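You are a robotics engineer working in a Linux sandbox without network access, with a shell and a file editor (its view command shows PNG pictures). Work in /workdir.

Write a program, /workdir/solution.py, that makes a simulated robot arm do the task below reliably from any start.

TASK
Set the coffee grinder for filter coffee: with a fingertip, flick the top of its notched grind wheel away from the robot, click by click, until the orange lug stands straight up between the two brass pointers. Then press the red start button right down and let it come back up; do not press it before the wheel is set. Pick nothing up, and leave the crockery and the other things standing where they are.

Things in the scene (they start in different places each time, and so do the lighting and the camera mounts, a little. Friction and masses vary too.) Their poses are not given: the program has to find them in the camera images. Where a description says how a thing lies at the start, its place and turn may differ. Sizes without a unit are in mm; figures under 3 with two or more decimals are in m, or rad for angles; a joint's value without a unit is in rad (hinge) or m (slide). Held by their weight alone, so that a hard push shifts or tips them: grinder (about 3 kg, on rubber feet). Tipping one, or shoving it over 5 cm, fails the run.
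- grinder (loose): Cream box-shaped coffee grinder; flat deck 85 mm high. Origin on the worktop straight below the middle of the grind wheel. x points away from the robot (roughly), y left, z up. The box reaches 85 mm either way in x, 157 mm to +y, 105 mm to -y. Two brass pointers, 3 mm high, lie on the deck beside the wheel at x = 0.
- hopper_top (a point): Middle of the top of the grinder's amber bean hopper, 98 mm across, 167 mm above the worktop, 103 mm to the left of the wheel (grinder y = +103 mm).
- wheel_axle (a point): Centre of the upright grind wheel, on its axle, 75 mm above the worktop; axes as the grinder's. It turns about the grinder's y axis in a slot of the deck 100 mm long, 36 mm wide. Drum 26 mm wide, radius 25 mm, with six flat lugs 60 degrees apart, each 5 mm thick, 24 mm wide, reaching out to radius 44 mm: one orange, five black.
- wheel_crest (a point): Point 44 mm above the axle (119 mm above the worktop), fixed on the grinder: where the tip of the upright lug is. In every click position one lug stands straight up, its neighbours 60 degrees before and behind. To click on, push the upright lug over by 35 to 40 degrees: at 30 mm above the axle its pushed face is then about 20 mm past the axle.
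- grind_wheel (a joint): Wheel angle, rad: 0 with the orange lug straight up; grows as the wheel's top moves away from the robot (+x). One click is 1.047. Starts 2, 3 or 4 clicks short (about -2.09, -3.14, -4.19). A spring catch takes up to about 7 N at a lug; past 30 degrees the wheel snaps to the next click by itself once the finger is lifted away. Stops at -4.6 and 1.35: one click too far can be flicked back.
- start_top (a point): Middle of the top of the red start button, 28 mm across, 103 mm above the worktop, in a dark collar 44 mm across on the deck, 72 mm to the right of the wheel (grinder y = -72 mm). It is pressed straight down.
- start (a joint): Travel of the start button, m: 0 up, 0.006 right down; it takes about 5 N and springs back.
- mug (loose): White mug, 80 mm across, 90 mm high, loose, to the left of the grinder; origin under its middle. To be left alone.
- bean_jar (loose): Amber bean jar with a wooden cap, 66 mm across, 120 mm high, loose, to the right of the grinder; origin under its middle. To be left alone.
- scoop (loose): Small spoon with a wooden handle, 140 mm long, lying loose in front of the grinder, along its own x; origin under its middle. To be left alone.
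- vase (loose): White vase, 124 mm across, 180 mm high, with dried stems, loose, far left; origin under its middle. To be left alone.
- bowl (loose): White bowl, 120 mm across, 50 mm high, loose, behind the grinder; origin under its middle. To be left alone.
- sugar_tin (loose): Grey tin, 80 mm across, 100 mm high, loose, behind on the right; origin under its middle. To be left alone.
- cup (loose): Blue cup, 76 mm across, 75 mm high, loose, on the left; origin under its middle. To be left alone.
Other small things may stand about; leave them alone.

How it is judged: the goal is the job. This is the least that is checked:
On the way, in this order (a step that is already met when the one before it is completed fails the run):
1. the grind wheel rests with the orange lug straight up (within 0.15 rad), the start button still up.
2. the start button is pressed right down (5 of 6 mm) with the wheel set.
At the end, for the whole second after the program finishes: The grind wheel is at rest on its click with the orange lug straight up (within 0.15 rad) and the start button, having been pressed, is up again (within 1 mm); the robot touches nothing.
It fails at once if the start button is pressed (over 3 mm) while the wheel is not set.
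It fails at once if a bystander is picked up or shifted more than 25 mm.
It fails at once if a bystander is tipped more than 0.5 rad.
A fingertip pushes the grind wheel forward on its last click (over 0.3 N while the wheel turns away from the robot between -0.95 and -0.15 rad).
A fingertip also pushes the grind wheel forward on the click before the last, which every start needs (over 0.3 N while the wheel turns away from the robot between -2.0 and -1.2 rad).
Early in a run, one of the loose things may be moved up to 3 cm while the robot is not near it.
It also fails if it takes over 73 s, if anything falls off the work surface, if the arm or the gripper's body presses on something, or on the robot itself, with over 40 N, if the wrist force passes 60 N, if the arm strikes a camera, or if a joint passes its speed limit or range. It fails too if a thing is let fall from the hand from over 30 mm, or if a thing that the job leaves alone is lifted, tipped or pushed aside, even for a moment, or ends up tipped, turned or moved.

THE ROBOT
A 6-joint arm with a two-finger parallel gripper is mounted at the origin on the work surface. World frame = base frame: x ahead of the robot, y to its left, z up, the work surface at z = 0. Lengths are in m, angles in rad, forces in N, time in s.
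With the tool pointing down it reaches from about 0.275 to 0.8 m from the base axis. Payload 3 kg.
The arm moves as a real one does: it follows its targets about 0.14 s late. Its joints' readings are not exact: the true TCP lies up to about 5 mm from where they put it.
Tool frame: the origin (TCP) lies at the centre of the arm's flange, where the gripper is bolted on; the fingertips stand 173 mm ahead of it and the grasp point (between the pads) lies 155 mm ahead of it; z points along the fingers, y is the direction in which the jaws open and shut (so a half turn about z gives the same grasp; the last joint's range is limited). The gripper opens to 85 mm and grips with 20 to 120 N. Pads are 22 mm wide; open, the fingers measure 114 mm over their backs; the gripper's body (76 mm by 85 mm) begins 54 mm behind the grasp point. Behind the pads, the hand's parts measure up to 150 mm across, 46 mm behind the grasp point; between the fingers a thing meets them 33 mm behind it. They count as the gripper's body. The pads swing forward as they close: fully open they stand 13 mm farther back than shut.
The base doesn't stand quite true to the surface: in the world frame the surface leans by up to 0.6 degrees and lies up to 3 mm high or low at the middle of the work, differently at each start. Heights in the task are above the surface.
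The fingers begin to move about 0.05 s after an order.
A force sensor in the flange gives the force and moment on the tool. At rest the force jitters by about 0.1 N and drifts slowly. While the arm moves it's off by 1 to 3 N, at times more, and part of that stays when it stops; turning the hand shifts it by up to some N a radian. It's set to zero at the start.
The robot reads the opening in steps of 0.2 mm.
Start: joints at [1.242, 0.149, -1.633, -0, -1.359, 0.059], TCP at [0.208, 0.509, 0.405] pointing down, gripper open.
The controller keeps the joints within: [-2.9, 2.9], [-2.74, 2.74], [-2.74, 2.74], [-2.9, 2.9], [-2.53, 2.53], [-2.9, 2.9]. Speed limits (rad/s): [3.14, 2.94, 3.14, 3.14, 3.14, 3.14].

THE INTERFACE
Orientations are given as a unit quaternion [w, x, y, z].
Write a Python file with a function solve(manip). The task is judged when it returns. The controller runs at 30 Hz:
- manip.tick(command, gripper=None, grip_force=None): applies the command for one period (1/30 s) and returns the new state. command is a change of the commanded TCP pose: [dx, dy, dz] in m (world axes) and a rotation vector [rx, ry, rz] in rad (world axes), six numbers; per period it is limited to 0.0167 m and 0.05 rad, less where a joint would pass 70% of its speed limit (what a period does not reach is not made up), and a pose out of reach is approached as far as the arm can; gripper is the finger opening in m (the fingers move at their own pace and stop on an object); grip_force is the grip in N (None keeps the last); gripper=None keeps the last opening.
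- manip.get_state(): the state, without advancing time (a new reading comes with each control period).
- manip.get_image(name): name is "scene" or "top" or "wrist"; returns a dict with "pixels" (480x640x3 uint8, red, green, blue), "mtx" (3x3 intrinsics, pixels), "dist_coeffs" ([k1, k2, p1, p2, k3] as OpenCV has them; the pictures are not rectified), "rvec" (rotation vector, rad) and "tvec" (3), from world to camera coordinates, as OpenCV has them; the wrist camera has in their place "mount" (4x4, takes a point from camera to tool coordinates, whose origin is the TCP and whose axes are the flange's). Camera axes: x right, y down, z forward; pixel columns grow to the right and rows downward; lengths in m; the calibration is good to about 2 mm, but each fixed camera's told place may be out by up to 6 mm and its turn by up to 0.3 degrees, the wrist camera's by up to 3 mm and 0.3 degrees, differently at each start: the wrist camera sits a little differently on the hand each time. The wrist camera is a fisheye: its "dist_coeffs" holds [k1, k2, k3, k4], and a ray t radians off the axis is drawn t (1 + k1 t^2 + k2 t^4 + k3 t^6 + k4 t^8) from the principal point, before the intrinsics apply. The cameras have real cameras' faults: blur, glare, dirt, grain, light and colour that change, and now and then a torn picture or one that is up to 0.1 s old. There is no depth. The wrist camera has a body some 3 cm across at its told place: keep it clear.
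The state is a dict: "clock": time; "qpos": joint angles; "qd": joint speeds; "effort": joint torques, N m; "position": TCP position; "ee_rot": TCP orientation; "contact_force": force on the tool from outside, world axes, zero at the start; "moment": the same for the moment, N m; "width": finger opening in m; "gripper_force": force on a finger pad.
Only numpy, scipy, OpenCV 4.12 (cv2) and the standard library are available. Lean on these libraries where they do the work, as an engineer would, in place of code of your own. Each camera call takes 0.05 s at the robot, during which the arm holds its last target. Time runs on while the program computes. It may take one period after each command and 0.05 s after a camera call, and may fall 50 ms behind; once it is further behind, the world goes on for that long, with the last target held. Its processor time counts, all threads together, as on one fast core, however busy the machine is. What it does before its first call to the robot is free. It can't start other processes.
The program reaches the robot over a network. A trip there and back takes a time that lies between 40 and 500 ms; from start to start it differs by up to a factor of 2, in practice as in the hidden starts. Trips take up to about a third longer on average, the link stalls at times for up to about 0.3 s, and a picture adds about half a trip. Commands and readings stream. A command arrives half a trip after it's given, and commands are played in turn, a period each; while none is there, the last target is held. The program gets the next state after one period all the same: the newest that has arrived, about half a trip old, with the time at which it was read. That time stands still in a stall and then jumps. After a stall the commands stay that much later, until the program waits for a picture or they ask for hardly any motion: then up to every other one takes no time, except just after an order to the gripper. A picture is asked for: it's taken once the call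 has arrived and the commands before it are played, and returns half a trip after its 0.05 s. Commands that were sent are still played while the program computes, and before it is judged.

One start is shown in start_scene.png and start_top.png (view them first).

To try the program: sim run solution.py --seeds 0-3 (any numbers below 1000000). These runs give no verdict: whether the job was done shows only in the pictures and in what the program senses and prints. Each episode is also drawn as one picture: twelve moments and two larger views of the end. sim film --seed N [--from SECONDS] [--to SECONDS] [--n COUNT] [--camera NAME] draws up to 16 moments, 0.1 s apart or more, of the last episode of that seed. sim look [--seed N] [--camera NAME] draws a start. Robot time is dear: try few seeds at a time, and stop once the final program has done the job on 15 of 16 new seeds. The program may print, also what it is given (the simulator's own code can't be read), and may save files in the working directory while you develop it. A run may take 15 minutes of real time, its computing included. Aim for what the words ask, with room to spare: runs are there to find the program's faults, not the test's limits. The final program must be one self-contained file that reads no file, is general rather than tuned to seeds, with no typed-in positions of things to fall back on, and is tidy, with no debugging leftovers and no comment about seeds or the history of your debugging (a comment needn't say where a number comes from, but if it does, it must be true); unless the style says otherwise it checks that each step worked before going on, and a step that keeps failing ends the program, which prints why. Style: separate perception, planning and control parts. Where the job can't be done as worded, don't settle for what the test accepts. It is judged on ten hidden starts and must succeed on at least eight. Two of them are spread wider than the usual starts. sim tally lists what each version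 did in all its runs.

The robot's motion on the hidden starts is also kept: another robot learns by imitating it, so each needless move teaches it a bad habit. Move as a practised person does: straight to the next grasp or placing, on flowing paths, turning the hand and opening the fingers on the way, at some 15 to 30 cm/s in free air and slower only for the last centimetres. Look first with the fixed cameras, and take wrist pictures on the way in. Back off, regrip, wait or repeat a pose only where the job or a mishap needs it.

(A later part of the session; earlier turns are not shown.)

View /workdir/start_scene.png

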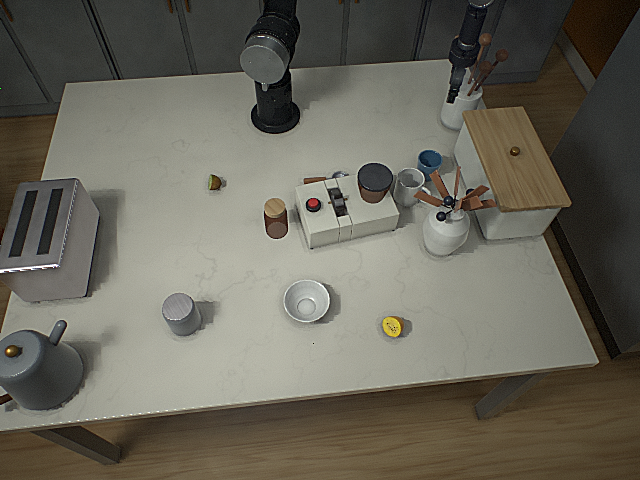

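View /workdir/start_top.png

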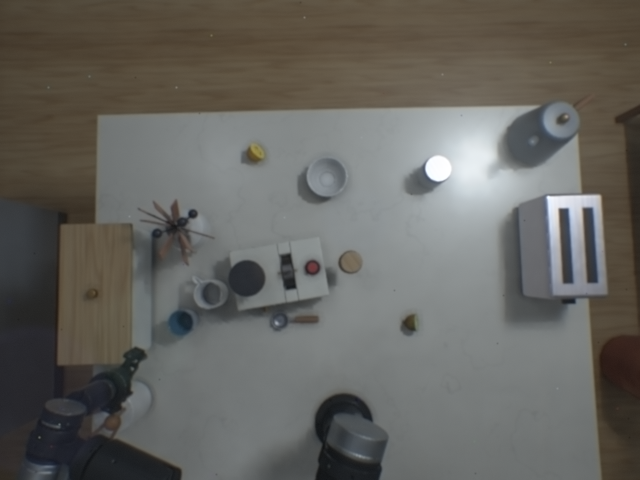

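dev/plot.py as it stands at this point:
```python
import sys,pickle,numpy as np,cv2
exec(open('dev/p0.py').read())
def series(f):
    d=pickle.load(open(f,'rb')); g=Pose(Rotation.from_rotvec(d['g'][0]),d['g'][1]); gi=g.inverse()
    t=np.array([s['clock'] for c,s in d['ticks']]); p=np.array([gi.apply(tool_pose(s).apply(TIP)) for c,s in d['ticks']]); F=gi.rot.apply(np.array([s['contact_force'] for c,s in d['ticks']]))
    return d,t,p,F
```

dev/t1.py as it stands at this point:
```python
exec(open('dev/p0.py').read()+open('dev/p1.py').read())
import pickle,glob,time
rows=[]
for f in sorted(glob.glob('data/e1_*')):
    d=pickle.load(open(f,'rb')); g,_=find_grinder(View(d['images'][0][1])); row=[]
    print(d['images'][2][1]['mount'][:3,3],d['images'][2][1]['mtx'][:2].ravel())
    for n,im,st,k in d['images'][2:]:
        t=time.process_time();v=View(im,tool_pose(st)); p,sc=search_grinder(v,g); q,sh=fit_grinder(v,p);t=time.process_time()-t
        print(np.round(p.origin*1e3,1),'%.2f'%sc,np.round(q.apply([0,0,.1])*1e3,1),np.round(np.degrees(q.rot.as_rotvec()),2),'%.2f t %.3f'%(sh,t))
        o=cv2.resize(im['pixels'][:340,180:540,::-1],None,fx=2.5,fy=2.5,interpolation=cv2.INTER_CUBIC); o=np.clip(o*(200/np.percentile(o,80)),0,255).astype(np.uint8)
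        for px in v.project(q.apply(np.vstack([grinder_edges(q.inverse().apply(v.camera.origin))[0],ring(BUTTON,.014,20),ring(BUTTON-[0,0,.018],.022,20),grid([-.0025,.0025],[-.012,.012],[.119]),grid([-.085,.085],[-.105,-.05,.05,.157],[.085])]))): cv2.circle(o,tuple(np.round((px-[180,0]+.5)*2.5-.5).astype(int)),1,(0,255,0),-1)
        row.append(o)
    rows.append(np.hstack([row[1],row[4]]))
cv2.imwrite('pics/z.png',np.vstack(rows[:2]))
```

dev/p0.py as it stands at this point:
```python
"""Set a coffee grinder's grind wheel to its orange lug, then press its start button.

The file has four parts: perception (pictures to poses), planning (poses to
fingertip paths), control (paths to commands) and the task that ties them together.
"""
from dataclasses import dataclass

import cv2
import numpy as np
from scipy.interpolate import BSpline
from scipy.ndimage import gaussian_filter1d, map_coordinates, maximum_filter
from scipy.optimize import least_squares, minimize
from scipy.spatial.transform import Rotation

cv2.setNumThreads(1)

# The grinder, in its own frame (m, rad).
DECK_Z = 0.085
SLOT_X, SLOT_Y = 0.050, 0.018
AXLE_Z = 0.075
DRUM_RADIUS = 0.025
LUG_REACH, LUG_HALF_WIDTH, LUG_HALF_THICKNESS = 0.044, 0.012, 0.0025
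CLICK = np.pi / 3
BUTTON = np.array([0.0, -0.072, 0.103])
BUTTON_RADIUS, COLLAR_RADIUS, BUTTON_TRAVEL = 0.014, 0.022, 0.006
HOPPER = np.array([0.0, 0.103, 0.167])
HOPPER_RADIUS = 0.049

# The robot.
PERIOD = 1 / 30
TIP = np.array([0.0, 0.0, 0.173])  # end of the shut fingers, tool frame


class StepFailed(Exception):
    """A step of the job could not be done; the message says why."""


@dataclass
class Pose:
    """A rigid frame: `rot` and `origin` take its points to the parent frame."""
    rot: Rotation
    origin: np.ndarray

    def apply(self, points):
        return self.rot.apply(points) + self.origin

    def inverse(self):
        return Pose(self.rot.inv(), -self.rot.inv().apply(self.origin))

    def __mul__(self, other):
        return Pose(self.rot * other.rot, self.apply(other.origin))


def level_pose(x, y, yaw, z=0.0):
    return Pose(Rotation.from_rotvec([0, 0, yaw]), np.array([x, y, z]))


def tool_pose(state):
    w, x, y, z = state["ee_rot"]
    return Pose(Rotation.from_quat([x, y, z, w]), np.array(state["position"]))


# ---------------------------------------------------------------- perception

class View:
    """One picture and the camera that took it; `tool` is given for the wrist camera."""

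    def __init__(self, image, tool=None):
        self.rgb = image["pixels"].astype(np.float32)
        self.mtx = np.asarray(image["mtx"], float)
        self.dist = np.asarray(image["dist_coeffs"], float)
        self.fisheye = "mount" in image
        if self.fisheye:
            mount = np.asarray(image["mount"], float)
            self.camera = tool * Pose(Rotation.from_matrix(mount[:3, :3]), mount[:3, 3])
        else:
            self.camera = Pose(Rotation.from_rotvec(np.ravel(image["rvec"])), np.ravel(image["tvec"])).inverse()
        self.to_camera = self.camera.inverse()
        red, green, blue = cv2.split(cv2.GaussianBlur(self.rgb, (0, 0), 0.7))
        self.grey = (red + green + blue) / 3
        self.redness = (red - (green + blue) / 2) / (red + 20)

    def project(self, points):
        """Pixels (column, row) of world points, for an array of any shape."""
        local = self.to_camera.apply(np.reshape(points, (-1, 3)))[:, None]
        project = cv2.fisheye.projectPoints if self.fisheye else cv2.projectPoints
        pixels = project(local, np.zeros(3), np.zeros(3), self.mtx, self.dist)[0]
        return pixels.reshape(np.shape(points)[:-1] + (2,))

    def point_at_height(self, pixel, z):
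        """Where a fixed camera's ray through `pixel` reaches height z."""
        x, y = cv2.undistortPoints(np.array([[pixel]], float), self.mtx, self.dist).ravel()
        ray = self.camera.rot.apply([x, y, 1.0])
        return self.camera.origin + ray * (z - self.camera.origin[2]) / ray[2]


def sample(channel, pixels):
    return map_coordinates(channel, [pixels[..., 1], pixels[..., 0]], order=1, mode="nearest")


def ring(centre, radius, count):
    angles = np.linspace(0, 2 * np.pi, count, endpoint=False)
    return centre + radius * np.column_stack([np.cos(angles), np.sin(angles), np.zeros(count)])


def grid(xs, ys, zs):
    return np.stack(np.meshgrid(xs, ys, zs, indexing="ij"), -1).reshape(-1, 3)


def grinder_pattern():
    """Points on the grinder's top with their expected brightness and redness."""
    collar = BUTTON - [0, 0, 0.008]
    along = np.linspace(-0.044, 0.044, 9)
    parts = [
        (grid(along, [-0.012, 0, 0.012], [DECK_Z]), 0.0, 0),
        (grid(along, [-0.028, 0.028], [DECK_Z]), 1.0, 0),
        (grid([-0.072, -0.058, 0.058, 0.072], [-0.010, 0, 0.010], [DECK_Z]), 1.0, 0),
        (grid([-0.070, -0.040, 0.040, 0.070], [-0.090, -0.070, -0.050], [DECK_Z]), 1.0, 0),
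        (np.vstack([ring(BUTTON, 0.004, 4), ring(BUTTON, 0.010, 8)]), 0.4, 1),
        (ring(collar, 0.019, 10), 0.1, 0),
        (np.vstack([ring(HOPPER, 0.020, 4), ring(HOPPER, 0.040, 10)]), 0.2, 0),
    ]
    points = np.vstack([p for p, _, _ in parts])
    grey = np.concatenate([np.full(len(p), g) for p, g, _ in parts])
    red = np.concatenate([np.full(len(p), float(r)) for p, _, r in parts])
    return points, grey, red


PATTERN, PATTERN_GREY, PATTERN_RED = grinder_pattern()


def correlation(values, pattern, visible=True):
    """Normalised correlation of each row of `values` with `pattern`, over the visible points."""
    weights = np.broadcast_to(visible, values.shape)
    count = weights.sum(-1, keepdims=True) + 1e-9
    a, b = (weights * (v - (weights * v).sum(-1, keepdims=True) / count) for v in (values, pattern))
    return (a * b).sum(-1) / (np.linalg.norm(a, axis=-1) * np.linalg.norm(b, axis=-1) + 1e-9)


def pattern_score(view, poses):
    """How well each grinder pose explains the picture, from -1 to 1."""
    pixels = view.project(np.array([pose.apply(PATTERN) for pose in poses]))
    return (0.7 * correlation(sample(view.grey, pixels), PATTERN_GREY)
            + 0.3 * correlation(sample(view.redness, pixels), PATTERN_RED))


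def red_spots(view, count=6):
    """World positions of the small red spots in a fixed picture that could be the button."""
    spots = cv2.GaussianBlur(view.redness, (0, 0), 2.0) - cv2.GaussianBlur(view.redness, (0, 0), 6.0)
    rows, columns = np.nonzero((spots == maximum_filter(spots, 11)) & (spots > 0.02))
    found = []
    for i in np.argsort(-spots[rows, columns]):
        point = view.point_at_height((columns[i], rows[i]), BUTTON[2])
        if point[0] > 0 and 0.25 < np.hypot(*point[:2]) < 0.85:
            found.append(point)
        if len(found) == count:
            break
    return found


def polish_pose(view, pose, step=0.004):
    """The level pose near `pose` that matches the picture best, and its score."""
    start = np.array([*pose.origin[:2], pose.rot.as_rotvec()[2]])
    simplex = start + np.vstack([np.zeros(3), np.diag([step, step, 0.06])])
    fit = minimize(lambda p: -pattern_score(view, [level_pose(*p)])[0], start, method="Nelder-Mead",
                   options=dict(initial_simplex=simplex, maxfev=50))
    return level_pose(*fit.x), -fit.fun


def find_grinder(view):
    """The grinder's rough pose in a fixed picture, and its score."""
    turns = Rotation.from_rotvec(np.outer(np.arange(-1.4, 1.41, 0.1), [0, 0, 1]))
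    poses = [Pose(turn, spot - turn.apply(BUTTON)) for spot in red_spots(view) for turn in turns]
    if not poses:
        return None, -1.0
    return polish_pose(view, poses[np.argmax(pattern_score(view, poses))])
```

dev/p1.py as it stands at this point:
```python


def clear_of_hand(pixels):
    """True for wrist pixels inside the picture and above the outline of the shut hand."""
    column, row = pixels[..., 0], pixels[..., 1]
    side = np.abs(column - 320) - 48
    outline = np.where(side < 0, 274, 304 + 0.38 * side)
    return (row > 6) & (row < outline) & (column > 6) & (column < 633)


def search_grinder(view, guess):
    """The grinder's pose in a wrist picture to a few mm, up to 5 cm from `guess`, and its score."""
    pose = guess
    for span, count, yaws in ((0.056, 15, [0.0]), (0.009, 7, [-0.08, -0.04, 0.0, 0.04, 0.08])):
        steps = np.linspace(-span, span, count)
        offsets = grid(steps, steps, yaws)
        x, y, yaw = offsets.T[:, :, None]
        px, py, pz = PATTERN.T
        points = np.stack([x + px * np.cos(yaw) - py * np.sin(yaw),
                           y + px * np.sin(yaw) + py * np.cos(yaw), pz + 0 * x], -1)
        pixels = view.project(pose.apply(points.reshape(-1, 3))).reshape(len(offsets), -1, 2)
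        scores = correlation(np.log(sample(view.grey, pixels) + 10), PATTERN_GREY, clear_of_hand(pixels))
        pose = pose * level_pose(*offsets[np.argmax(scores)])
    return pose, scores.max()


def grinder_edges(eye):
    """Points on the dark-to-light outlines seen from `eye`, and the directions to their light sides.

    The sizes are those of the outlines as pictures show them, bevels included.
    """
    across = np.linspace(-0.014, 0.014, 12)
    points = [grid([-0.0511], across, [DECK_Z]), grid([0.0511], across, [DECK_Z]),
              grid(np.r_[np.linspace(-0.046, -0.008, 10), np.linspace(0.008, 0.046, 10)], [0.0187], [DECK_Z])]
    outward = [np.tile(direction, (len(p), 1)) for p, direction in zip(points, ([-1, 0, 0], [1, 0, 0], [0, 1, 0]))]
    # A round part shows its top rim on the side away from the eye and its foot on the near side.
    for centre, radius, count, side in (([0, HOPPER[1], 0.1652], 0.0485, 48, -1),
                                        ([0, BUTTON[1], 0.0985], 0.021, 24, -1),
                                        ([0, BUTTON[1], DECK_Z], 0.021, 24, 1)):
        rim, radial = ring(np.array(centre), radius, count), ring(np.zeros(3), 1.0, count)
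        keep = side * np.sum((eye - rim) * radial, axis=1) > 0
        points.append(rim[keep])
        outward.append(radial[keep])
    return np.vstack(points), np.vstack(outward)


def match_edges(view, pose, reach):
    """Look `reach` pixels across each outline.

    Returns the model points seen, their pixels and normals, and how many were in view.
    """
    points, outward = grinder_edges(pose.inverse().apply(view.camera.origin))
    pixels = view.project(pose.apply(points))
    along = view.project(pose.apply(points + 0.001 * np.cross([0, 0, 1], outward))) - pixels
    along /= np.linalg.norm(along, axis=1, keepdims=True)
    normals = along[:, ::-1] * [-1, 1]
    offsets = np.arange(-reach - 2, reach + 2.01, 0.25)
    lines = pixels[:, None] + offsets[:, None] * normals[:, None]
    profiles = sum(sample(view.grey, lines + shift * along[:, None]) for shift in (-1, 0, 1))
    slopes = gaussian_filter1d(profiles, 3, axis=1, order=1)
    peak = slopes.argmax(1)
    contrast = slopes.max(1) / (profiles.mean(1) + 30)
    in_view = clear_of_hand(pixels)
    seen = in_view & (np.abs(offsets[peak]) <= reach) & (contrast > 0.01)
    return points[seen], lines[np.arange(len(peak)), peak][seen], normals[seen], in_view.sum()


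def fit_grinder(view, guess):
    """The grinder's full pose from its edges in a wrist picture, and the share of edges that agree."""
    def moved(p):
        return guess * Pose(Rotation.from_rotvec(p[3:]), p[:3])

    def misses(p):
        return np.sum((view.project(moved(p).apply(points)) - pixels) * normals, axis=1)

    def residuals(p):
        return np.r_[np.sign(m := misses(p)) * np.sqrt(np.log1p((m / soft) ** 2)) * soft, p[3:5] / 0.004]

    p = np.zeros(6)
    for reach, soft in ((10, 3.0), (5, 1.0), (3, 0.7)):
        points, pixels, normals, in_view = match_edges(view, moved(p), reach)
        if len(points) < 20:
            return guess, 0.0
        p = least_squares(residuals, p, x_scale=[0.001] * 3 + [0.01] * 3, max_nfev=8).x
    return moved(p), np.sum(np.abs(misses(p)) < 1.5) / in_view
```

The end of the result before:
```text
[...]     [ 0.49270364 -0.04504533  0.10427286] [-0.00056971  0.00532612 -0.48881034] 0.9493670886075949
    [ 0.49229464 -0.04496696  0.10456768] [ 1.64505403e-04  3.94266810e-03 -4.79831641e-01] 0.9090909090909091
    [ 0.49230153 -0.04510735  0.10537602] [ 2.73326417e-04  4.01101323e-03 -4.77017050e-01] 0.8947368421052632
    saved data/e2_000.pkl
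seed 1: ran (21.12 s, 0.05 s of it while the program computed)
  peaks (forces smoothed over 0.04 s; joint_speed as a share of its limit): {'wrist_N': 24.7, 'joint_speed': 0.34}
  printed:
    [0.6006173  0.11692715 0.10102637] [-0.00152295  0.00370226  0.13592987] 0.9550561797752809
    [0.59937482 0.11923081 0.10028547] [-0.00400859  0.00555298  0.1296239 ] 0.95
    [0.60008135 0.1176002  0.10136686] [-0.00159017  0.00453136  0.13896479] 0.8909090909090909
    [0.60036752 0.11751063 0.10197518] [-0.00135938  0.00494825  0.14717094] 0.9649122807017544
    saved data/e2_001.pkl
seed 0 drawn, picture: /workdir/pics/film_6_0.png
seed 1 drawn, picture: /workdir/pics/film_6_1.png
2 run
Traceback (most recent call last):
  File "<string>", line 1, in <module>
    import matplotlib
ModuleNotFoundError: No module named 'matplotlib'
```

```bash
cd /workdir; cat >> dev/plot.py <<'E'
def draw(fs,t0=0):
    rows=[]
    for f in fs:
        d,t,p,F=series(f); k=np.argmax(p[:,2]<.16); o=np.full((420,1900,3),255,np.uint8); X=(t-t[k])/(t[-1]-t[k])*1880+10
        for y in range(-30,31,5): cv2.line(o,(0,250-y*7),(1900,250-y*7),(225,)*3 if y else (120,)*3)
        for tt in range(int(t[k])+1,int(t[-1])+1): x=int((tt-t[k])/(t[-1]-t[k])*1880+10); cv2.putText(o,str(tt),(x,415),0,.4,(0,0,0))
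        for v,c in ((p[:,0]*1e3*.5,(150,150,255)),((p[:,2]*1e3-108)*.5,(255,180,120)),(F[:,0],(0,0,200)),(F[:,1],(0,160,0)),(F[:,2],(200,0,0))):
            cv2.polylines(o,[np.c_[X,250-v*7][k:].astype(np.int32)],False,c,1,cv2.LINE_AA)
        cv2.putText(o,f,(10,15),0,.5,(0,0,0)); rows.append(o)
    cv2.imwrite('pics/f.png',np.vstack(rows))
if __name__=='__main__': draw(sys.argv[1:])
E
python dev/plot.py data/e2_*; python - <<'E'
import sys; sys.path.insert(0,'dev')
from plot import *
import glob
rows=[]
for f in sorted(glob.glob('data/e2_*')):
    d,t,p,F=series(f); k=[i[3] for i in d['images']]
    print(f)
    for i in range(k[2]+45,k[2]+100,2): print('%.2f'%t[i],np.round(p[i]*1e3,1),np.round(F[i],1))
    cz=np.cumsum([c[2] for c,s in d['ticks']]); cz=cz-cz[k[4]-1]+.125
    for i in list(range(k[4]+40,k[5]-15,3)): print('%.2f'%t[i],'%.1f'%(cz[i]*1e3),np.round(p[i]*1e3,1),np.round(F[i],1))
    rows.append(np.hstack([i[1]['pixels'][40:340,170:470,::-1] for i in d['images'][2:]]))
cv2.imwrite('pics/z.png',cv2.resize(np.vstack(rows),None,fx=1.6,fy=1.6))
E
```

View /workdir/pics/f.png

View /workdir/pics/z.png

```text
data/e2_000.pkl
5.71 [-23.5   0.5 110.1] [ 1.2 -0.2 -0. ]
5.78 [-23.6   0.5 109.2] [0.7 0.2 0.5]
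5.81 [-23.6   0.5 109.1] [0.5 0.8 0. ]
5.88 [-23.6   0.5 109. ] [0.7 0.2 0.3]
5.97 [-23.5   0.5 109. ] [0.6 0.4 0.3]
6.04 [-23.6   0.5 108.8] [0.8 0.2 0.5]
6.10 [-23.7   0.2 108.1] [0.3 1.  0.3]
6.17 [-23.9  -0.7 106.6] [0.4 0.4 0.7]
6.24 [-23.4  -1.4 105.4] [-0.3  0.1 -0.6]
6.32 [-20.5  -1.1 105.9] [-0.4 -0.1  0.2]
6.38 [-17.2  -0.6 106.7] [ 0.6  0.6 -0.5]
6.42 [-14.7  -0.3 107.1] [-5.7 -1.6 -2.6]
6.47 [-12.7  -0.2 107.1] [-5.5 -2.  -1.6]
6.57 [ -7.2   0.  107.3] [-4.7 -1.3 -2.6]
6.65 [ -2.1   0.5 107.8] [-3.2 -0.1 -2.1]
6.71 [  1.4   0.7 108.2] [-2.5  0.7 -1.4]
6.78 [  4.9   0.8 108.6] [-2.  -0.1 -0.9]
6.83 [  7.4   0.7 108.7] [-2.5  0.3 -1.2]
6.88 [  9.4   0.6 108.6] [-1.5  0.7 -0.2]
6.95 [ 12.1   0.6 108.6] [-1.   0.   0.2]
7.03 [ 14.5   0.6 108.7] [ 0.3 -0.1 -0.7]
7.07 [ 15.6   0.5 108.7] [-0.2 -0.  -0.2]
7.13 [ 16.7   0.4 108.7] [-0.6  0.3  0.1]
7.23 [ 17.7   0.3 108.6] [-0.1  0.9 -0.2]
7.32 [ 17.9   0.3 108.5] [ 0.1  0.4 -0.4]
7.37 [ 18.    0.3 108.5] [-0.1  0.6 -0.5]
7.44 [ 18.    0.3 108.6] [-0.1  0.3 -0.5]
7.51 [ 17.8   0.2 108.8] [-0.1  0.8 -0.6]
13.61 106.2 [  0.4 -71.9 108.2] [0.3 0.2 0.5]
13.69 105.9 [  0.5 -72.  108. ] [0.5 0.5 0.6]
13.82 105.6 [-1.000e-01 -7.220e+01  1.071e+02] [0.5 0.3 0.2]
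13.93 105.3 [ -0.  -72.1 106.9] [0.3 0.5 0.5]
14.01 105.0 [ 1.000e-01 -7.210e+01  1.067e+02] [0.  0.4 0.5]
14.13 104.7 [  0.3 -72.  106.5] [0.2 0.5 0.2]
14.21 104.4 [  0.4 -72.  106.4] [0.2 0.3 0.6]
14.27 104.1 [  0.4 -72.  106.3] [-0.2 -0.2  0.5]
14.41 103.8 [-1.000e-01 -7.220e+01  1.054e+02] [0.3 0.1 0.3]
14.52 103.5 [-1.000e-01 -7.220e+01  1.051e+02] [-0.3 -0.2  1.7]
14.62 103.2 [-1.000e-01 -7.210e+01  1.049e+02] [-0.7 -0.8  1.5]
14.72 102.9 [  0.  -72.1 104.7] [-1.2 -0.6  1.7]
14.82 102.6 [  0.2 -72.1 104.6] [-1.3 -0.5  1.8]
14.89 102.3 [  0.3 -72.  104.4] [-1.2 -0.5  2.5]
14.97 102.0 [  0.2 -72.  103.9] [-0.3  0.3  2.1]
15.12 101.7 [  0.2 -72.  103.5] [0.  0.2 2.5]
15.21 101.4 [  0.2 -72.  103.3] [-0.1  0.   2.6]
15.29 101.1 [  0.2 -72.  103.1] [-0.2  0.5  2.9]
15.41 100.8 [  0.2 -72.  102.7] [0.2 0.1 3.2]
15.53 100.5 [  0.2 -72.  102.4] [-0.   0.1  3.1]
15.63 100.2 [  0.2 -72.  102.1] [0.5 0.5 3.1]
15.68 99.9 [  0.2 -72.  101.9] [0.8 0.9 3.3]
15.82 99.6 [  0.2 -72.  101.5] [0.3 0.7 3.7]
15.93 99.3 [  0.2 -72.  101.2] [0.3 1.3 3.9]
16.00 99.0 [  0.2 -72.  101. ] [0.2 1.2 4. ]
16.12 98.7 [  0.2 -72.  100.6] [0.3 1.3 3.8]
16.23 98.4 [  0.2 -72.  100.3] [0.3 1.3 4.2]
16.30 98.1 [  0.2 -72.  100.1] [0.4 1.1 4.3]
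16.40 97.8 [  0.2 -72.   99.8] [-0.2  0.8  4.7]
16.51 97.5 [  0.2 -71.9  99.4] [ 1.3 -1.8  4.8]
16.62 97.2 [  0.2 -71.9  99.1] [ 0.8 -2.2  8. ]
16.73 96.9 [  0.2 -71.9  99.1] [ 0.1 -2.3 10.2]
16.82 96.6 [  0.2 -71.9  99. ] [-0.5 -2.8 13.2]
16.89 96.4 [  0.3 -71.9  99. ] [-0.8 -3.1 14.9]
17.00 96.4 [  0.3 -71.9  98.9] [-1.8 -3.6 18.1]
17.13 96.4 [  0.3 -71.9  98.8] [-2.9 -3.9 22. ]
17.23 96.4 [  0.3 -71.9  98.8] [-3.6 -4.6 24.9]
17.32 96.4 [  0.3 -71.9  98.7] [-3.6 -4.5 25.5]
17.38 96.5 [  0.4 -71.9  98.7] [-3.7 -4.5 25.7]
17.52 99.3 [  0.4 -71.9  98.7] [-4.2 -4.6 25.8]
17.62 107.9 [  0.4 -71.9  98.7] [-3.9 -4.7 25.5]
17.72 119.7 [  0.4 -71.9  98.7] [-4.5 -4.3 25.4]
data/e2_001.pkl
6.20 [-19.9  -0.9 122.5] [1.4 3.  0.9]
6.31 [-22.6  -1.  113.6] [ 1.8  1.8 -0.2]
6.38 [-23.2  -0.5 110.8] [ 1.3  2.1 -0. ]
6.44 [-23.4   0.  109.5] [2.1 2.2 0.2]
6.52 [-23.4   0.4 109.1] [1.9 1.6 0.4]
6.58 [-23.5   0.6 108.9] [2.2 1.8 0.6]
6.65 [-23.6   0.6 108.4] [2.3 2.  0.6]
6.72 [-24.    0.5 107.2] [1.6 1.4 0.6]
6.77 [-24.3   0.5 106. ] [1.5 1.5 0.5]
6.83 [-23.4   0.6 105.4] [ 1.4  2.3 -0. ]
6.89 [-20.5   1.  106. ] [ 1.3  1.4 -0.2]
6.98 [-15.    1.6 107.3] [1.8 1.8 0.1]
7.04 [-12.4   1.9 107.7] [-1.5  1.  -1.6]
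7.08 [-11.4   2.  107.7] [-3.9 -0.3  0.8]
7.15 [ -8.7   1.9 107.7] [-3.6  0.9  0.7]
7.22 [ -5.    2.2 107.6] [-2.7 -0.1 -1.5]
7.28 [ -1.5   2.6 107.5] [-2.5  0.1 -1.9]
7.36 [  2.6   3.1 107.7] [-2.7  1.  -0.8]
7.42 [  6.1   3.5 108.1] [-1.6  2.  -1.1]
7.51 [ 10.3   3.  108.5] [-1.3  2.2 -0.3]
7.58 [ 12.7   2.3 108.7] [0.1 2.4 0.1]
7.65 [ 15.    1.5 108.7] [ 1.3  1.6 -0.1]
7.72 [ 16.5   1.  108.7] [1.9 2.  0.6]
7.76 [ 17.1   0.7 108.7] [2.  1.4 0.6]
7.83 [ 17.7   0.4 108.6] [1.8 2.4 0.8]
7.90 [ 18.    0.2 108.6] [1.7 1.9 0.3]
7.97 [ 18.1   0.2 108.6] [2.1 1.6 0.4]
8.04 [1.810e+01 1.000e-01 1.086e+02] [1.7 1.4 0.5]
14.47 106.2 [ 1.000e-01 -7.170e+01  1.086e+02] [1.8 2.4 0.2]
14.58 105.9 [  0.2 -71.7 108.3] [1.6 2.3 0.3]
14.72 105.6 [  0.3 -71.7 107.9] [1.9 2.1 0.6]
14.81 105.3 [  0.4 -71.7 107.7] [2.3 2.  0.4]
14.92 105.0 [-1.000e-01 -7.170e+01  1.069e+02] [1.6 2.7 0.4]
15.02 104.7 [ -0.2 -71.7 106.5] [1.7 1.6 0.6]
15.12 104.4 [ -0.  -71.7 106.3] [1.1 2.1 0.8]
15.22 104.1 [ -0.  -71.7 106.2] [1.2 2.1 1.7]
15.32 103.8 [ 1.00e-01 -7.17e+01  1.06e+02] [0.6 2.1 1.5]
15.40 103.5 [ 1.000e-01 -7.170e+01  1.058e+02] [0.4 1.9 2. ]
15.48 103.2 [  0.2 -71.7 105.6] [0.9 1.6 2.3]
15.58 102.9 [ 1.00e-01 -7.17e+01  1.05e+02] [1.1 1.3 2.1]
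15.70 102.6 [ 1.000e-01 -7.170e+01  1.048e+02] [1.3 1.4 2.1]
15.82 102.3 [ 1.000e-01 -7.170e+01  1.045e+02] [1.4 1.9 2.2]
15.92 102.0 [ 1.000e-01 -7.170e+01  1.041e+02] [1.2 2.3 2.7]
16.02 101.7 [ 1.000e-01 -7.170e+01  1.038e+02] [1.1 1.9 3.2]
16.11 101.4 [ 1.000e-01 -7.170e+01  1.035e+02] [0.7 1.3 3.3]
16.16 101.1 [ 1.000e-01 -7.170e+01  1.034e+02] [1.  1.8 3.1]
16.21 100.8 [ 1.000e-01 -7.170e+01  1.033e+02] [0.7 1.6 3.3]
16.41 100.5 [ 1.000e-01 -7.170e+01  1.025e+02] [0.8 1.7 4.2]
16.49 100.2 [ 1.000e-01 -7.170e+01  1.023e+02] [0.7 2.  4.3]
16.62 99.9 [ 1.000e-01 -7.170e+01  1.019e+02] [1.1 2.3 4.6]
16.72 99.6 [ 1.000e-01 -7.170e+01  1.016e+02] [0.9 2.2 4.8]
16.82 99.3 [ 1.000e-01 -7.170e+01  1.013e+02] [0.4 1.9 5.1]
16.90 99.0 [ 1.000e-01 -7.170e+01  1.011e+02] [1.1 2.  4.9]
17.01 98.7 [ 1.000e-01 -7.170e+01  1.007e+02] [0.7 1.8 5.1]
17.11 98.4 [ 1.000e-01 -7.170e+01  1.004e+02] [0.7 1.9 5.5]
17.20 98.1 [ 1.000e-01 -7.170e+01  1.002e+02] [1.  2.1 5.4]
17.27 97.8 [ 1.000e-01 -7.170e+01  1.001e+02] [0.2 2.4 7.6]
17.38 97.5 [ 1.000e-01 -7.170e+01  1.001e+02] [-0.5  2.1  9.3]
17.43 97.2 [  0.1 -71.7 100. ] [-0.9  2.2 11.4]
17.53 96.9 [  0.2 -71.7 100. ] [-1.4  2.  13.2]
17.67 96.8 [  0.2 -71.7  99.9] [-2.6  2.2 15.8]
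17.78 96.8 [  0.2 -71.7  99.9] [-2.8  2.4 17.3]
17.84 96.8 [  0.2 -71.7  99.9] [-3.6  2.4 18.7]
17.94 96.8 [  0.2 -71.8  99.8] [-4.3  2.2 21.5]
18.04 96.8 [  0.3 -71.8  99.8] [-5.2  2.2 23.2]
18.20 97.2 [  0.3 -71.8  99.7] [-5.6  2.2 24.5]
18.31 102.0 [  0.3 -71.8  99.7] [-5.6  1.9 24.4]
18.41 112.0 [  0.3 -71.8  99.7] [-5.7  1.9 24.5]
18.51 123.6 [  0.3 -71.8  99.7] [-5.8  2.  24.4]
```

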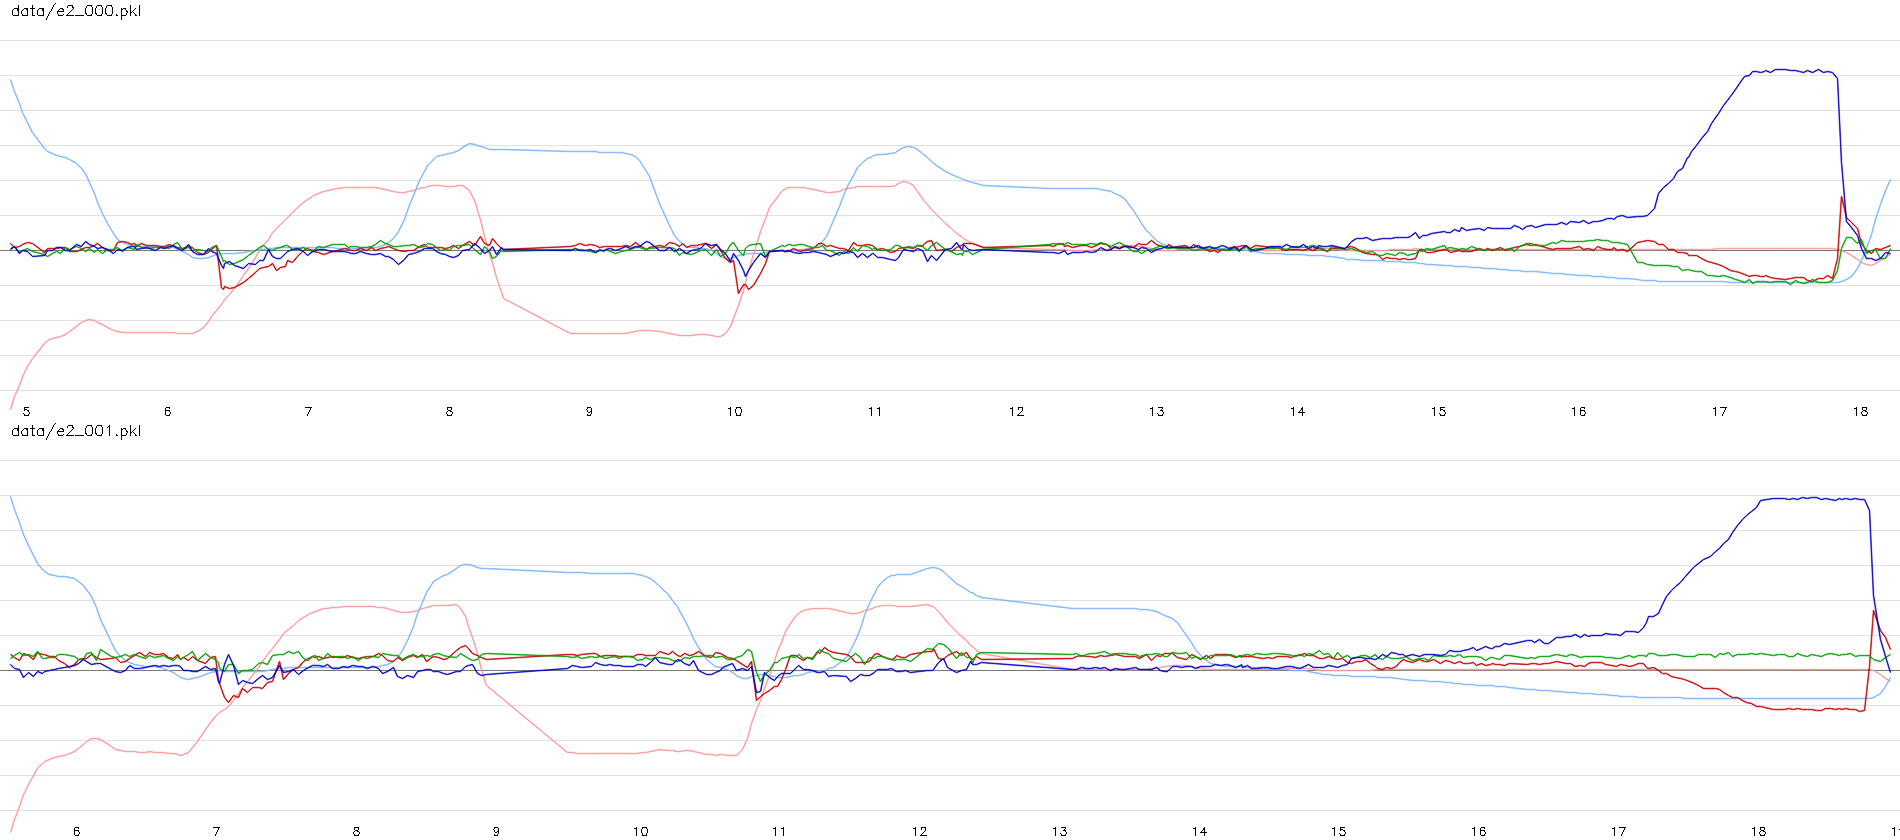

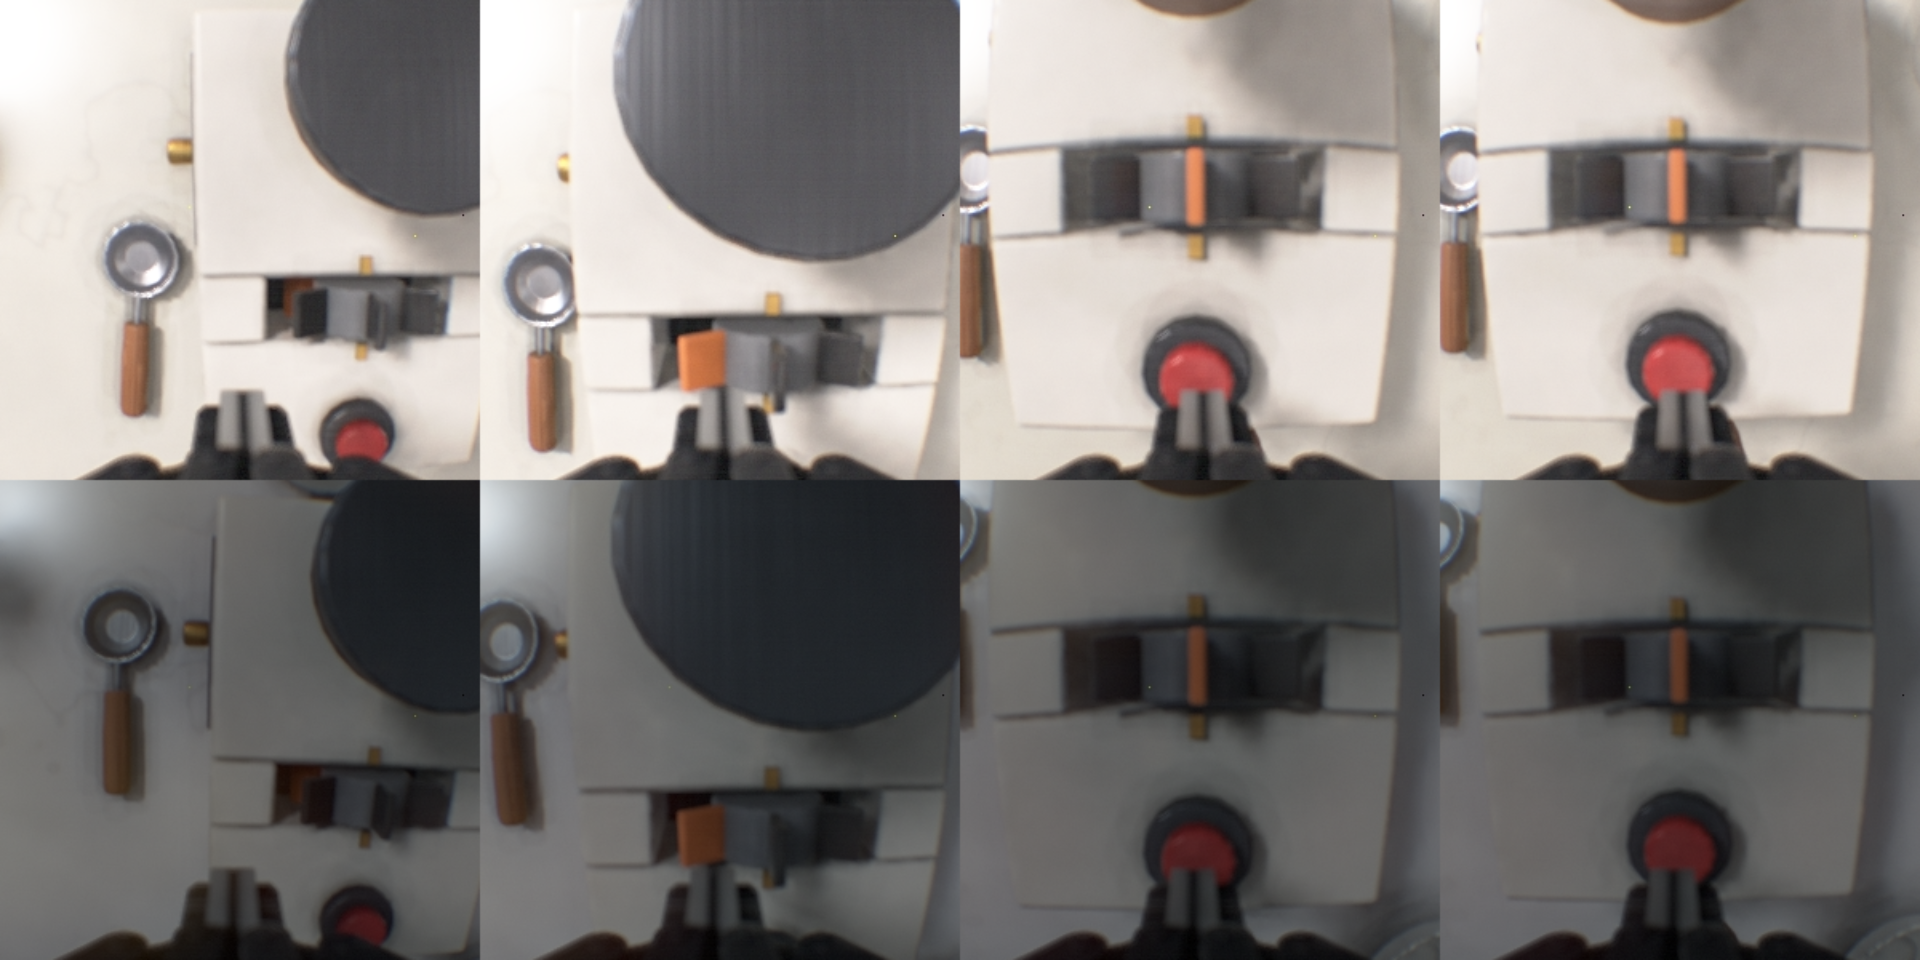

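```bash
cd /workdir; cat > dev/p2.py <<'E'


def lug_orangeness(view, grinder, angles, radii, across):
    """How orange the picture is where a lug would be at each angle: about 0 for black, 0.5 for orange."""
    def colours(points):
        pixels = view.project(grinder.apply(points.reshape(-1, 3)))
        return np.column_stack([sample(view.rgb[..., c], pixels) for c in range(3)])

    def warmth(points):
        red, _, blue = (colours(points) / white).T
        return (red - blue).reshape(points.shape[:-1])

    def on_wheel(angles, radii, across):
        angle, radius, y = np.meshgrid(angles, radii, across, indexing="ij")
        points = np.stack([radius * np.sin(angle), y, AXLE_Z + radius * np.cos(angle)], -1)
        return points.reshape(len(angles), -1, 3)

    white = np.median(colours(grid([-0.072, -0.060, 0.060, 0.072], [-0.008, 0, 0.008], [DECK_Z])), axis=0) + 1
    black = np.median(warmth(on_wheel([-0.6, -0.45, 0.45, 0.6], [DRUM_RADIUS], [0, 0.004, 0.008])))
    return warmth(on_wheel(angles, radii, across)) - black


def orange_lug_angle(view, grinder):
    """The wheel's angle if the orange lug is above the deck, or None if it is not."""
    angles = np.arange(-1.3, 1.31, 0.02)
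    scores = lug_orangeness(view, grinder, angles, [0.031, 0.035, 0.039, 0.042], [0.001, 0.005, 0.009]).mean(1)
    if scores.max() < 0.18:
        return None
    weights = np.maximum(scores - 0.7 * scores.max(), 0)
    return weights @ angles / weights.sum()


def orange_lug_in_slot(view, grinder):
    """True if the orange lug shows down in the slot, two clicks short; seen from the robot's side."""
    scores = lug_orangeness(view, grinder, [-2 * CLICK], np.linspace(0.032, 0.043, 6), np.linspace(-0.002, 0.010, 6))
    return np.percentile(scores, 75) > 0.08


@dataclass
class Sighting:
    """What one wrist picture tells about the grinder."""
    grinder: Pose
    angle: float | None
    two_short: bool


def read_wrist_picture(view, guess):
    """The sighting in a wrist picture, or None if the grinder's outlines do not match it."""
    grinder, agreement = fit_grinder(view, search_grinder(view, guess))
    if agreement < 0.6:
        return None
    return Sighting(grinder, orange_lug_angle(view, grinder), orange_lug_in_slot(view, grinder))


# ------------------------------------------------------------------ planning
# A route is a list of (fingertip point in the world, speed on the way to it).

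LOOK_POINT = np.array([-0.085, -0.015, 0.175])  # slot, button and hopper are all in view
HOVER_Z = 0.136   # the fingertip clears the upright lug
PUSH_Z = 0.108    # the fingertip clears the drum and still takes the lug past its snap
STROKE = 0.022    # a flick runs from this far before the axle to this far past it
ABOVE_BUTTON = BUTTON + [0, 0, 0.022]
TRAVEL_SPEED, HOP_SPEED, PUSH_SPEED, PRESS_SPEED = 0.28, 0.15, 0.07, 0.025


def heading(rot):
    x, y, _ = rot.apply([1, 0, 0])
    return np.arctan2(y, x)


def hand_heading(grinder):
    """Jaws in line with the slot and the camera over the hopper, within the last joint's range."""
    bearing = np.arctan2(grinder.origin[1], grinder.origin[0])
    return min(heading(grinder.rot), bearing + 1.15) + np.pi / 2


def approach_route(start, grinder):
    """One arc to the look point, bowed up over the hopper and in towards the base, away from tall things."""
    end = grinder.apply(LOOK_POINT)
    bend = (start + end) / 2
    bend[:2] *= min(1.0, 0.40 / np.hypot(*bend[:2]))
    bend[2] = max(start[2], end[2]) + 0.02
    curve = BSpline([0, 0, 0, 1, 1, 1], np.array([start, bend, end]), 2)
    return [(point, TRAVEL_SPEED) for point in curve(np.linspace(0, 1, 13)[1:])]


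def flick_route(grinder, clicks, push_z):
    """One loop per click: down behind the upright lug, through it, and up. Negative clicks go back."""
    x = STROKE * np.sign(clicks)
    loop = [([-x, 0, HOVER_Z], HOP_SPEED), ([-x, 0, push_z], 0.8 * HOP_SPEED),
            ([x, 0, push_z], PUSH_SPEED), ([x, 0, HOVER_Z], 0.8 * HOP_SPEED)]
    return [(grinder.apply(point), speed) for point, speed in loop * abs(clicks)]


def hop_route(grinder, point):
    return [(grinder.apply(point), HOP_SPEED)]


def press_route(grinder):
    """Down onto the button, ending a little short of where its stop should be."""
    return [(grinder.apply(BUTTON + [0, 0, 0.006]), PUSH_SPEED),
            (grinder.apply(BUTTON - [0, 0, BUTTON_TRAVEL - 0.001]), PRESS_SPEED)]


def trajectory(start, route, end_heading, blend):
    """Targets (x, y, z, heading), one per period, with corners and ends rounded over `blend` seconds."""
    points = np.vstack([start[:3]] + [point for point, _ in route])
    spans = np.linalg.norm(np.diff(points, axis=0), axis=1) / [speed for _, speed in route]
    times = np.r_[0, np.cumsum(spans)]
    turn = end_heading - start[3]
    turn_time = max(abs(turn) / 1.0, min(times[-1], abs(turn) / 0.3), PERIOD)
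    window = np.hanning(round(blend / PERIOD) + 2)[1:-1]
    ticks = PERIOD * np.arange(2 - len(window), np.ceil(max(times[-1], turn_time) / PERIOD) + len(window))
    columns = [np.interp(ticks, times, column) for column in points.T]
    columns.append(np.interp(ticks, [0, turn_time], [start[3], end_heading]))
    return np.column_stack([np.convolve(column, window / window.sum(), "valid") for column in columns])


# ------------------------------------------------------------------- control

class Arm:
    """Moves the shut, downward-pointing hand by its fingertip and keeps a log of what it felt."""

    def __init__(self, manip):
        self.manip = manip
        self.tips, self.forces = [], []
        self.record(manip.get_state())
        self.target = self.measured()

    def record(self, state):
        self.state = state
        self.tips.append(tool_pose(state).apply(TIP))
        self.forces.append(np.array(state["contact_force"]))

    def measured(self):
        turned = heading(tool_pose(self.state).rot)
        return np.r_[self.tips[-1], (turned + np.pi / 2) % (2 * np.pi) - np.pi / 2]

    def step(self, target):
        dx, dy, dz, turn = target - self.target
        self.target = np.array(target)
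        self.record(self.manip.tick([dx, dy, dz, 0.0, 0.0, turn], gripper=0.0))

    def hold(self, seconds):
        for _ in range(round(seconds / PERIOD)):
            self.step(self.target)

    def follow(self, route, end_heading=None, blend=0.27, force_limit=np.inf):
        """Run along a route; False if it was broken off because the force changed by over the limit."""
        end_heading = self.target[3] if end_heading is None else end_heading
        free = self.forces[-1]
        for target in trajectory(self.target, route, end_heading, blend):
            self.step(target)
            if np.linalg.norm(self.forces[-1] - free) > force_limit:
                return False
        return True

    def rise(self, height):
        self.follow([(self.target[:3] + [0, 0, height], HOP_SPEED)])

    def push_down(self, free, force, lowest):
        """Sink until the upward force exceeds `free` by `force`; False if that has not happened by `lowest`.

        The target never leads the newest reading by more than 3 mm, which bounds
        the force however late the readings arrive.
        """
        for _ in range(round(5.0 / PERIOD)):
            if self.forces[-1][2] - free[2] > force:
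                return True
            if self.tips[-1][2] < lowest:
                break
            room = self.target[2] - (self.tips[-1][2] - 0.003)
            self.step(self.target - [0, 0, np.clip(room, 0, 0.012 * PERIOD), 0])
        return False

    def wrist_view(self):
        """A wrist picture taken with the arm at rest."""
        self.hold(0.17)
        image = self.manip.get_image("wrist")
        self.record(self.manip.get_state())
        at_rest = np.abs(self.state["qd"]).max() < 0.02
        if at_rest and np.linalg.norm(self.tips[-1] - self.target[:3]) > 0.004:
            self.target = self.measured()  # the controller dropped part of a move
        return View(image, tool_pose(self.state))

    def pushes_felt(self, since, grinder, direction):
        """How many of the strokes logged from index `since` on met a lug's resistance."""
        tips = grinder.inverse().apply(np.array(self.tips[since:]))
        resistance = -direction * grinder.rot.inv().apply(np.array(self.forces[since:]))[:, 0]
        low = tips[:, 2] < (HOVER_Z + PUSH_Z) / 2
        strokes, count = label(low)
        free = np.median(resistance[~low])
        return sum(resistance[strokes == i + 1].max() - free > 2.0 for i in range(count))


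# ---------------------------------------------------------------------- task

def locate_grinder(manip):
    """The grinder's rough pose from a fixed camera."""
    for camera in ("top", "scene") * 3:
        grinder, score = find_grinder(View(manip.get_image(camera)))
        if score > 0.8:
            return grinder
    raise StepFailed("the fixed cameras do not show the grinder")


def look(arm, guess):
    """Sight the grinder with the wrist camera; a spoilt picture is taken again."""
    for _ in range(3):
        sighting = read_wrist_picture(arm.wrist_view(), guess)
        if sighting:
            return sighting
    return None


def approach(arm, grinder):
    """Travel to the look point and return the first close sighting."""
    for _ in range(3):
        if not arm.follow(approach_route(arm.target[:3], grinder), hand_heading(grinder), 0.6, force_limit=15):
            arm.rise(0.05)
            raise StepFailed("the hand met something on its way to the grinder")
        sighting = look(arm, grinder)
        if sighting:
            return sighting
        grinder = locate_grinder(arm.manip)
    raise StepFailed("the wrist camera does not show the grinder where the fixed cameras put it")


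def wheel_is_set(sighting):
    return sighting.angle is not None and abs(sighting.angle) < 0.12


def set_wheel(arm, sighting):
    """Flick until a picture shows the orange lug upright; returns that sighting.

    An orange lug below the deck is at least two clicks short, so two flicks never overshoot.
    """
    push_z, clicks_made = PUSH_Z, 0
    for _ in range(7):
        grinder = sighting.grinder
        if sighting.angle is None:
            clicks, finishes = 2, sighting.two_short or clicks_made > 0
        else:
            clicks, finishes = -int(np.sign(sighting.angle)), True
        next_stop = ABOVE_BUTTON if finishes else [-STROKE, 0, HOVER_Z]
        since = len(arm.tips)
        route = flick_route(grinder, clicks, push_z) + hop_route(grinder, next_stop)
        jammed = not arm.follow(route, hand_heading(grinder), force_limit=20)
        if jammed:
            arm.rise(max(0.0, grinder.apply([0, 0, HOVER_Z])[2] - arm.target[2]))
            arm.follow(hop_route(grinder, ABOVE_BUTTON + [0, 0, HOVER_Z - ABOVE_BUTTON[2]]))
        before, sighting = sighting, look(arm, grinder) or approach(arm, grinder)
        if wheel_is_set(sighting):
            return sighting
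        felt = arm.pushes_felt(since, grinder, np.sign(clicks))
        clicks_made += felt
        stuck = None not in (before.angle, sighting.angle) and abs(sighting.angle - before.angle) < CLICK / 2
        if jammed:
            push_z += 0.003
        elif felt < abs(clicks) or stuck:
            push_z = max(push_z - 0.002, PUSH_Z - 0.004)
    raise StepFailed("the orange lug does not come to rest between the pointers")


def press_start(arm, grinder):
    """Press the button onto its stop and lift clear of it."""
    stop_z = grinder.apply(BUTTON)[2] - BUTTON_TRAVEL
    for _ in range(2):
        route = press_route(grinder)
        if np.linalg.norm(grinder.apply(BUTTON)[:2] - arm.target[:2]) > 0.006:
            route = hop_route(grinder, ABOVE_BUTTON) + route
        free = np.mean(arm.forces[-3:], axis=0)
        arm.follow(route, blend=0.2, force_limit=10)
        pressed = arm.push_down(free, 8.0, stop_z - 0.007) and arm.tips[-1][2] < stop_z + 0.005
        arm.rise(0.045)
        sighting = look(arm, grinder)
        if sighting and not wheel_is_set(sighting):
            raise StepFailed("the wheel has left its setting")
        if pressed:
            return
        grinder = sighting.grinder if sighting else grinder
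    raise StepFailed("the start button's stop was not felt where it should be")


def solve(manip):
    arm = Arm(manip)
    try:
        sighting = approach(arm, locate_grinder(manip))
        sighting = set_wheel(arm, sighting)
        press_start(arm, sighting.grinder)
        print("Done: the orange lug is upright and the start button was pressed to its stop.")
    except StepFailed as failure:
        print(f"Stopped: {failure}.")
E
cat dev/p0.py dev/p1.py dev/p2.py > solution.py
python - <<'E'
s=open('solution.py').read()
s=s.replace("gaussian_filter1d, map_c","gaussian_filter1d, label, map_c")
s=s.replace("    return pose, scores.max()\n","    return pose\n").replace("up to 5 cm from `guess`, and its score.","up to 5 cm from `guess`.")
s=s.replace("TIP = np.array([0.0, 0.0, 0.173])  # end of the shut fingers, tool frame","TIP = np.array([0.0, 0.0, 0.175])  # end of the shut fingers, tool frame")
open('solution.py','w').write(s)
E
cat > dev/mk.sh <<'E'
cat solution.py dev/rec.py > dev/run.py
cat >> dev/run.py <<'F'
_solve=solve; _read=read_wrist_picture; _fit=fit_grinder; SEEN=[]; _felt=Arm.pushes_felt
def fit_grinder(v,g):
    r=_fit(v,g); print('  agree %.2f'%r[1],end=' '); return r
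def read_wrist_picture(v,g):
    s=_read(v,g)
    if s: SEEN.append(s.grinder); print('t %.1f'%M.get_state()['clock'],np.round(s.grinder.apply([0,0,.1])*1e3,1),'%.2f'%heading(s.grinder.rot),'d',np.round((s.grinder.apply([0,0,.1])-g.apply([0,0,.1]))*1e3,1),s.angle,s.two_short)
    else: print('none')
    return s
def felt(*a):
    r=_felt(*a); print('  felt',r); return r
Arm.pushes_felt=felt
def solve(m):
    global M
    M=Rec(m); _solve(M); M.save(TAG,g=(SEEN[0].rot.as_rotvec(),SEEN[0].origin),seen=[(g.rot.as_rotvec(),g.origin) for g in SEEN])
F
echo "TAG='$1'" >> dev/run.py
E
cat > dev/t3.py <<'E'
import sys,pickle,glob; sys.path.insert(0,'.')
from solution import *
for f in sorted(sum([glob.glob(a) for a in sys.argv[1:]],[])):
    d=pickle.load(open(f,'rb')); g,_=find_grinder(View(d['images'][0][1])); o=[]
    for n,im,st,k in d['images']:
        if n!='wrist': continue
        v=View(im,tool_pose(st)); q,a=fit_grinder(v,search_grinder(v,g)); g=q if a>.6 else g
        A=np.arange(-1.3,1.31,.02); sc=lug_orangeness(v,q,A,[0.031, 0.035, 0.039, 0.042], [0.001, 0.005, 0.009]).mean(1); an=orange_lug_angle(v,q)
        lo=np.percentile(lug_orangeness(v,q,[-2 * CLICK], np.linspace(0.032, 0.043, 6), np.linspace(-0.002, 0.010, 6)),75)
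        o.append('[ag %.2f up %.2f %5s lo %.2f]'%(a,sc.max(),'-' if an is None else '%.2f'%an,lo))
    print(f[5:-4],*o)
E
python dev/t3.py 'data/e[12]_*'
```

```text
e1_000 [ag 0.92 up 0.10     - lo 0.17] [ag 0.95 up 0.09     - lo 0.18] [ag 0.90 up 0.05     - lo 0.18] [ag 0.99 up 0.03     - lo 0.19] [ag 0.98 up 0.02     - lo 0.01]
e1_001 [ag 1.00 up 0.18     - lo 0.25] [ag 0.99 up 0.21 -1.27 lo 0.31] [ag 0.95 up 0.12     - lo 0.30] [ag 0.95 up 0.05     - lo 0.28] [ag 0.94 up 0.03     - lo 0.02]
e1_002 [ag 1.00 up 0.31 -1.24 lo 0.38] [ag 0.99 up 0.34 -1.26 lo 0.41] [ag 0.96 up 0.25 -1.26 lo 0.41] [ag 0.96 up 0.15     - lo 0.37] [ag 0.77 up 0.09     - lo 0.08]
e2_000 [ag 0.97 up 0.13     - lo 0.21] [ag 0.95 up 0.54 -0.96 lo 0.26] [ag 0.93 up 0.59  0.02 lo 0.06] [ag 0.89 up 0.58  0.02 lo 0.05]
e2_001 [ag 0.96 up 0.26 -1.25 lo 0.33] [ag 0.95 up 0.55 -0.96 lo 0.32] [ag 0.89 up 0.63  0.03 lo 0.11] [ag 0.93 up 0.63  0.03 lo 0.11]
```

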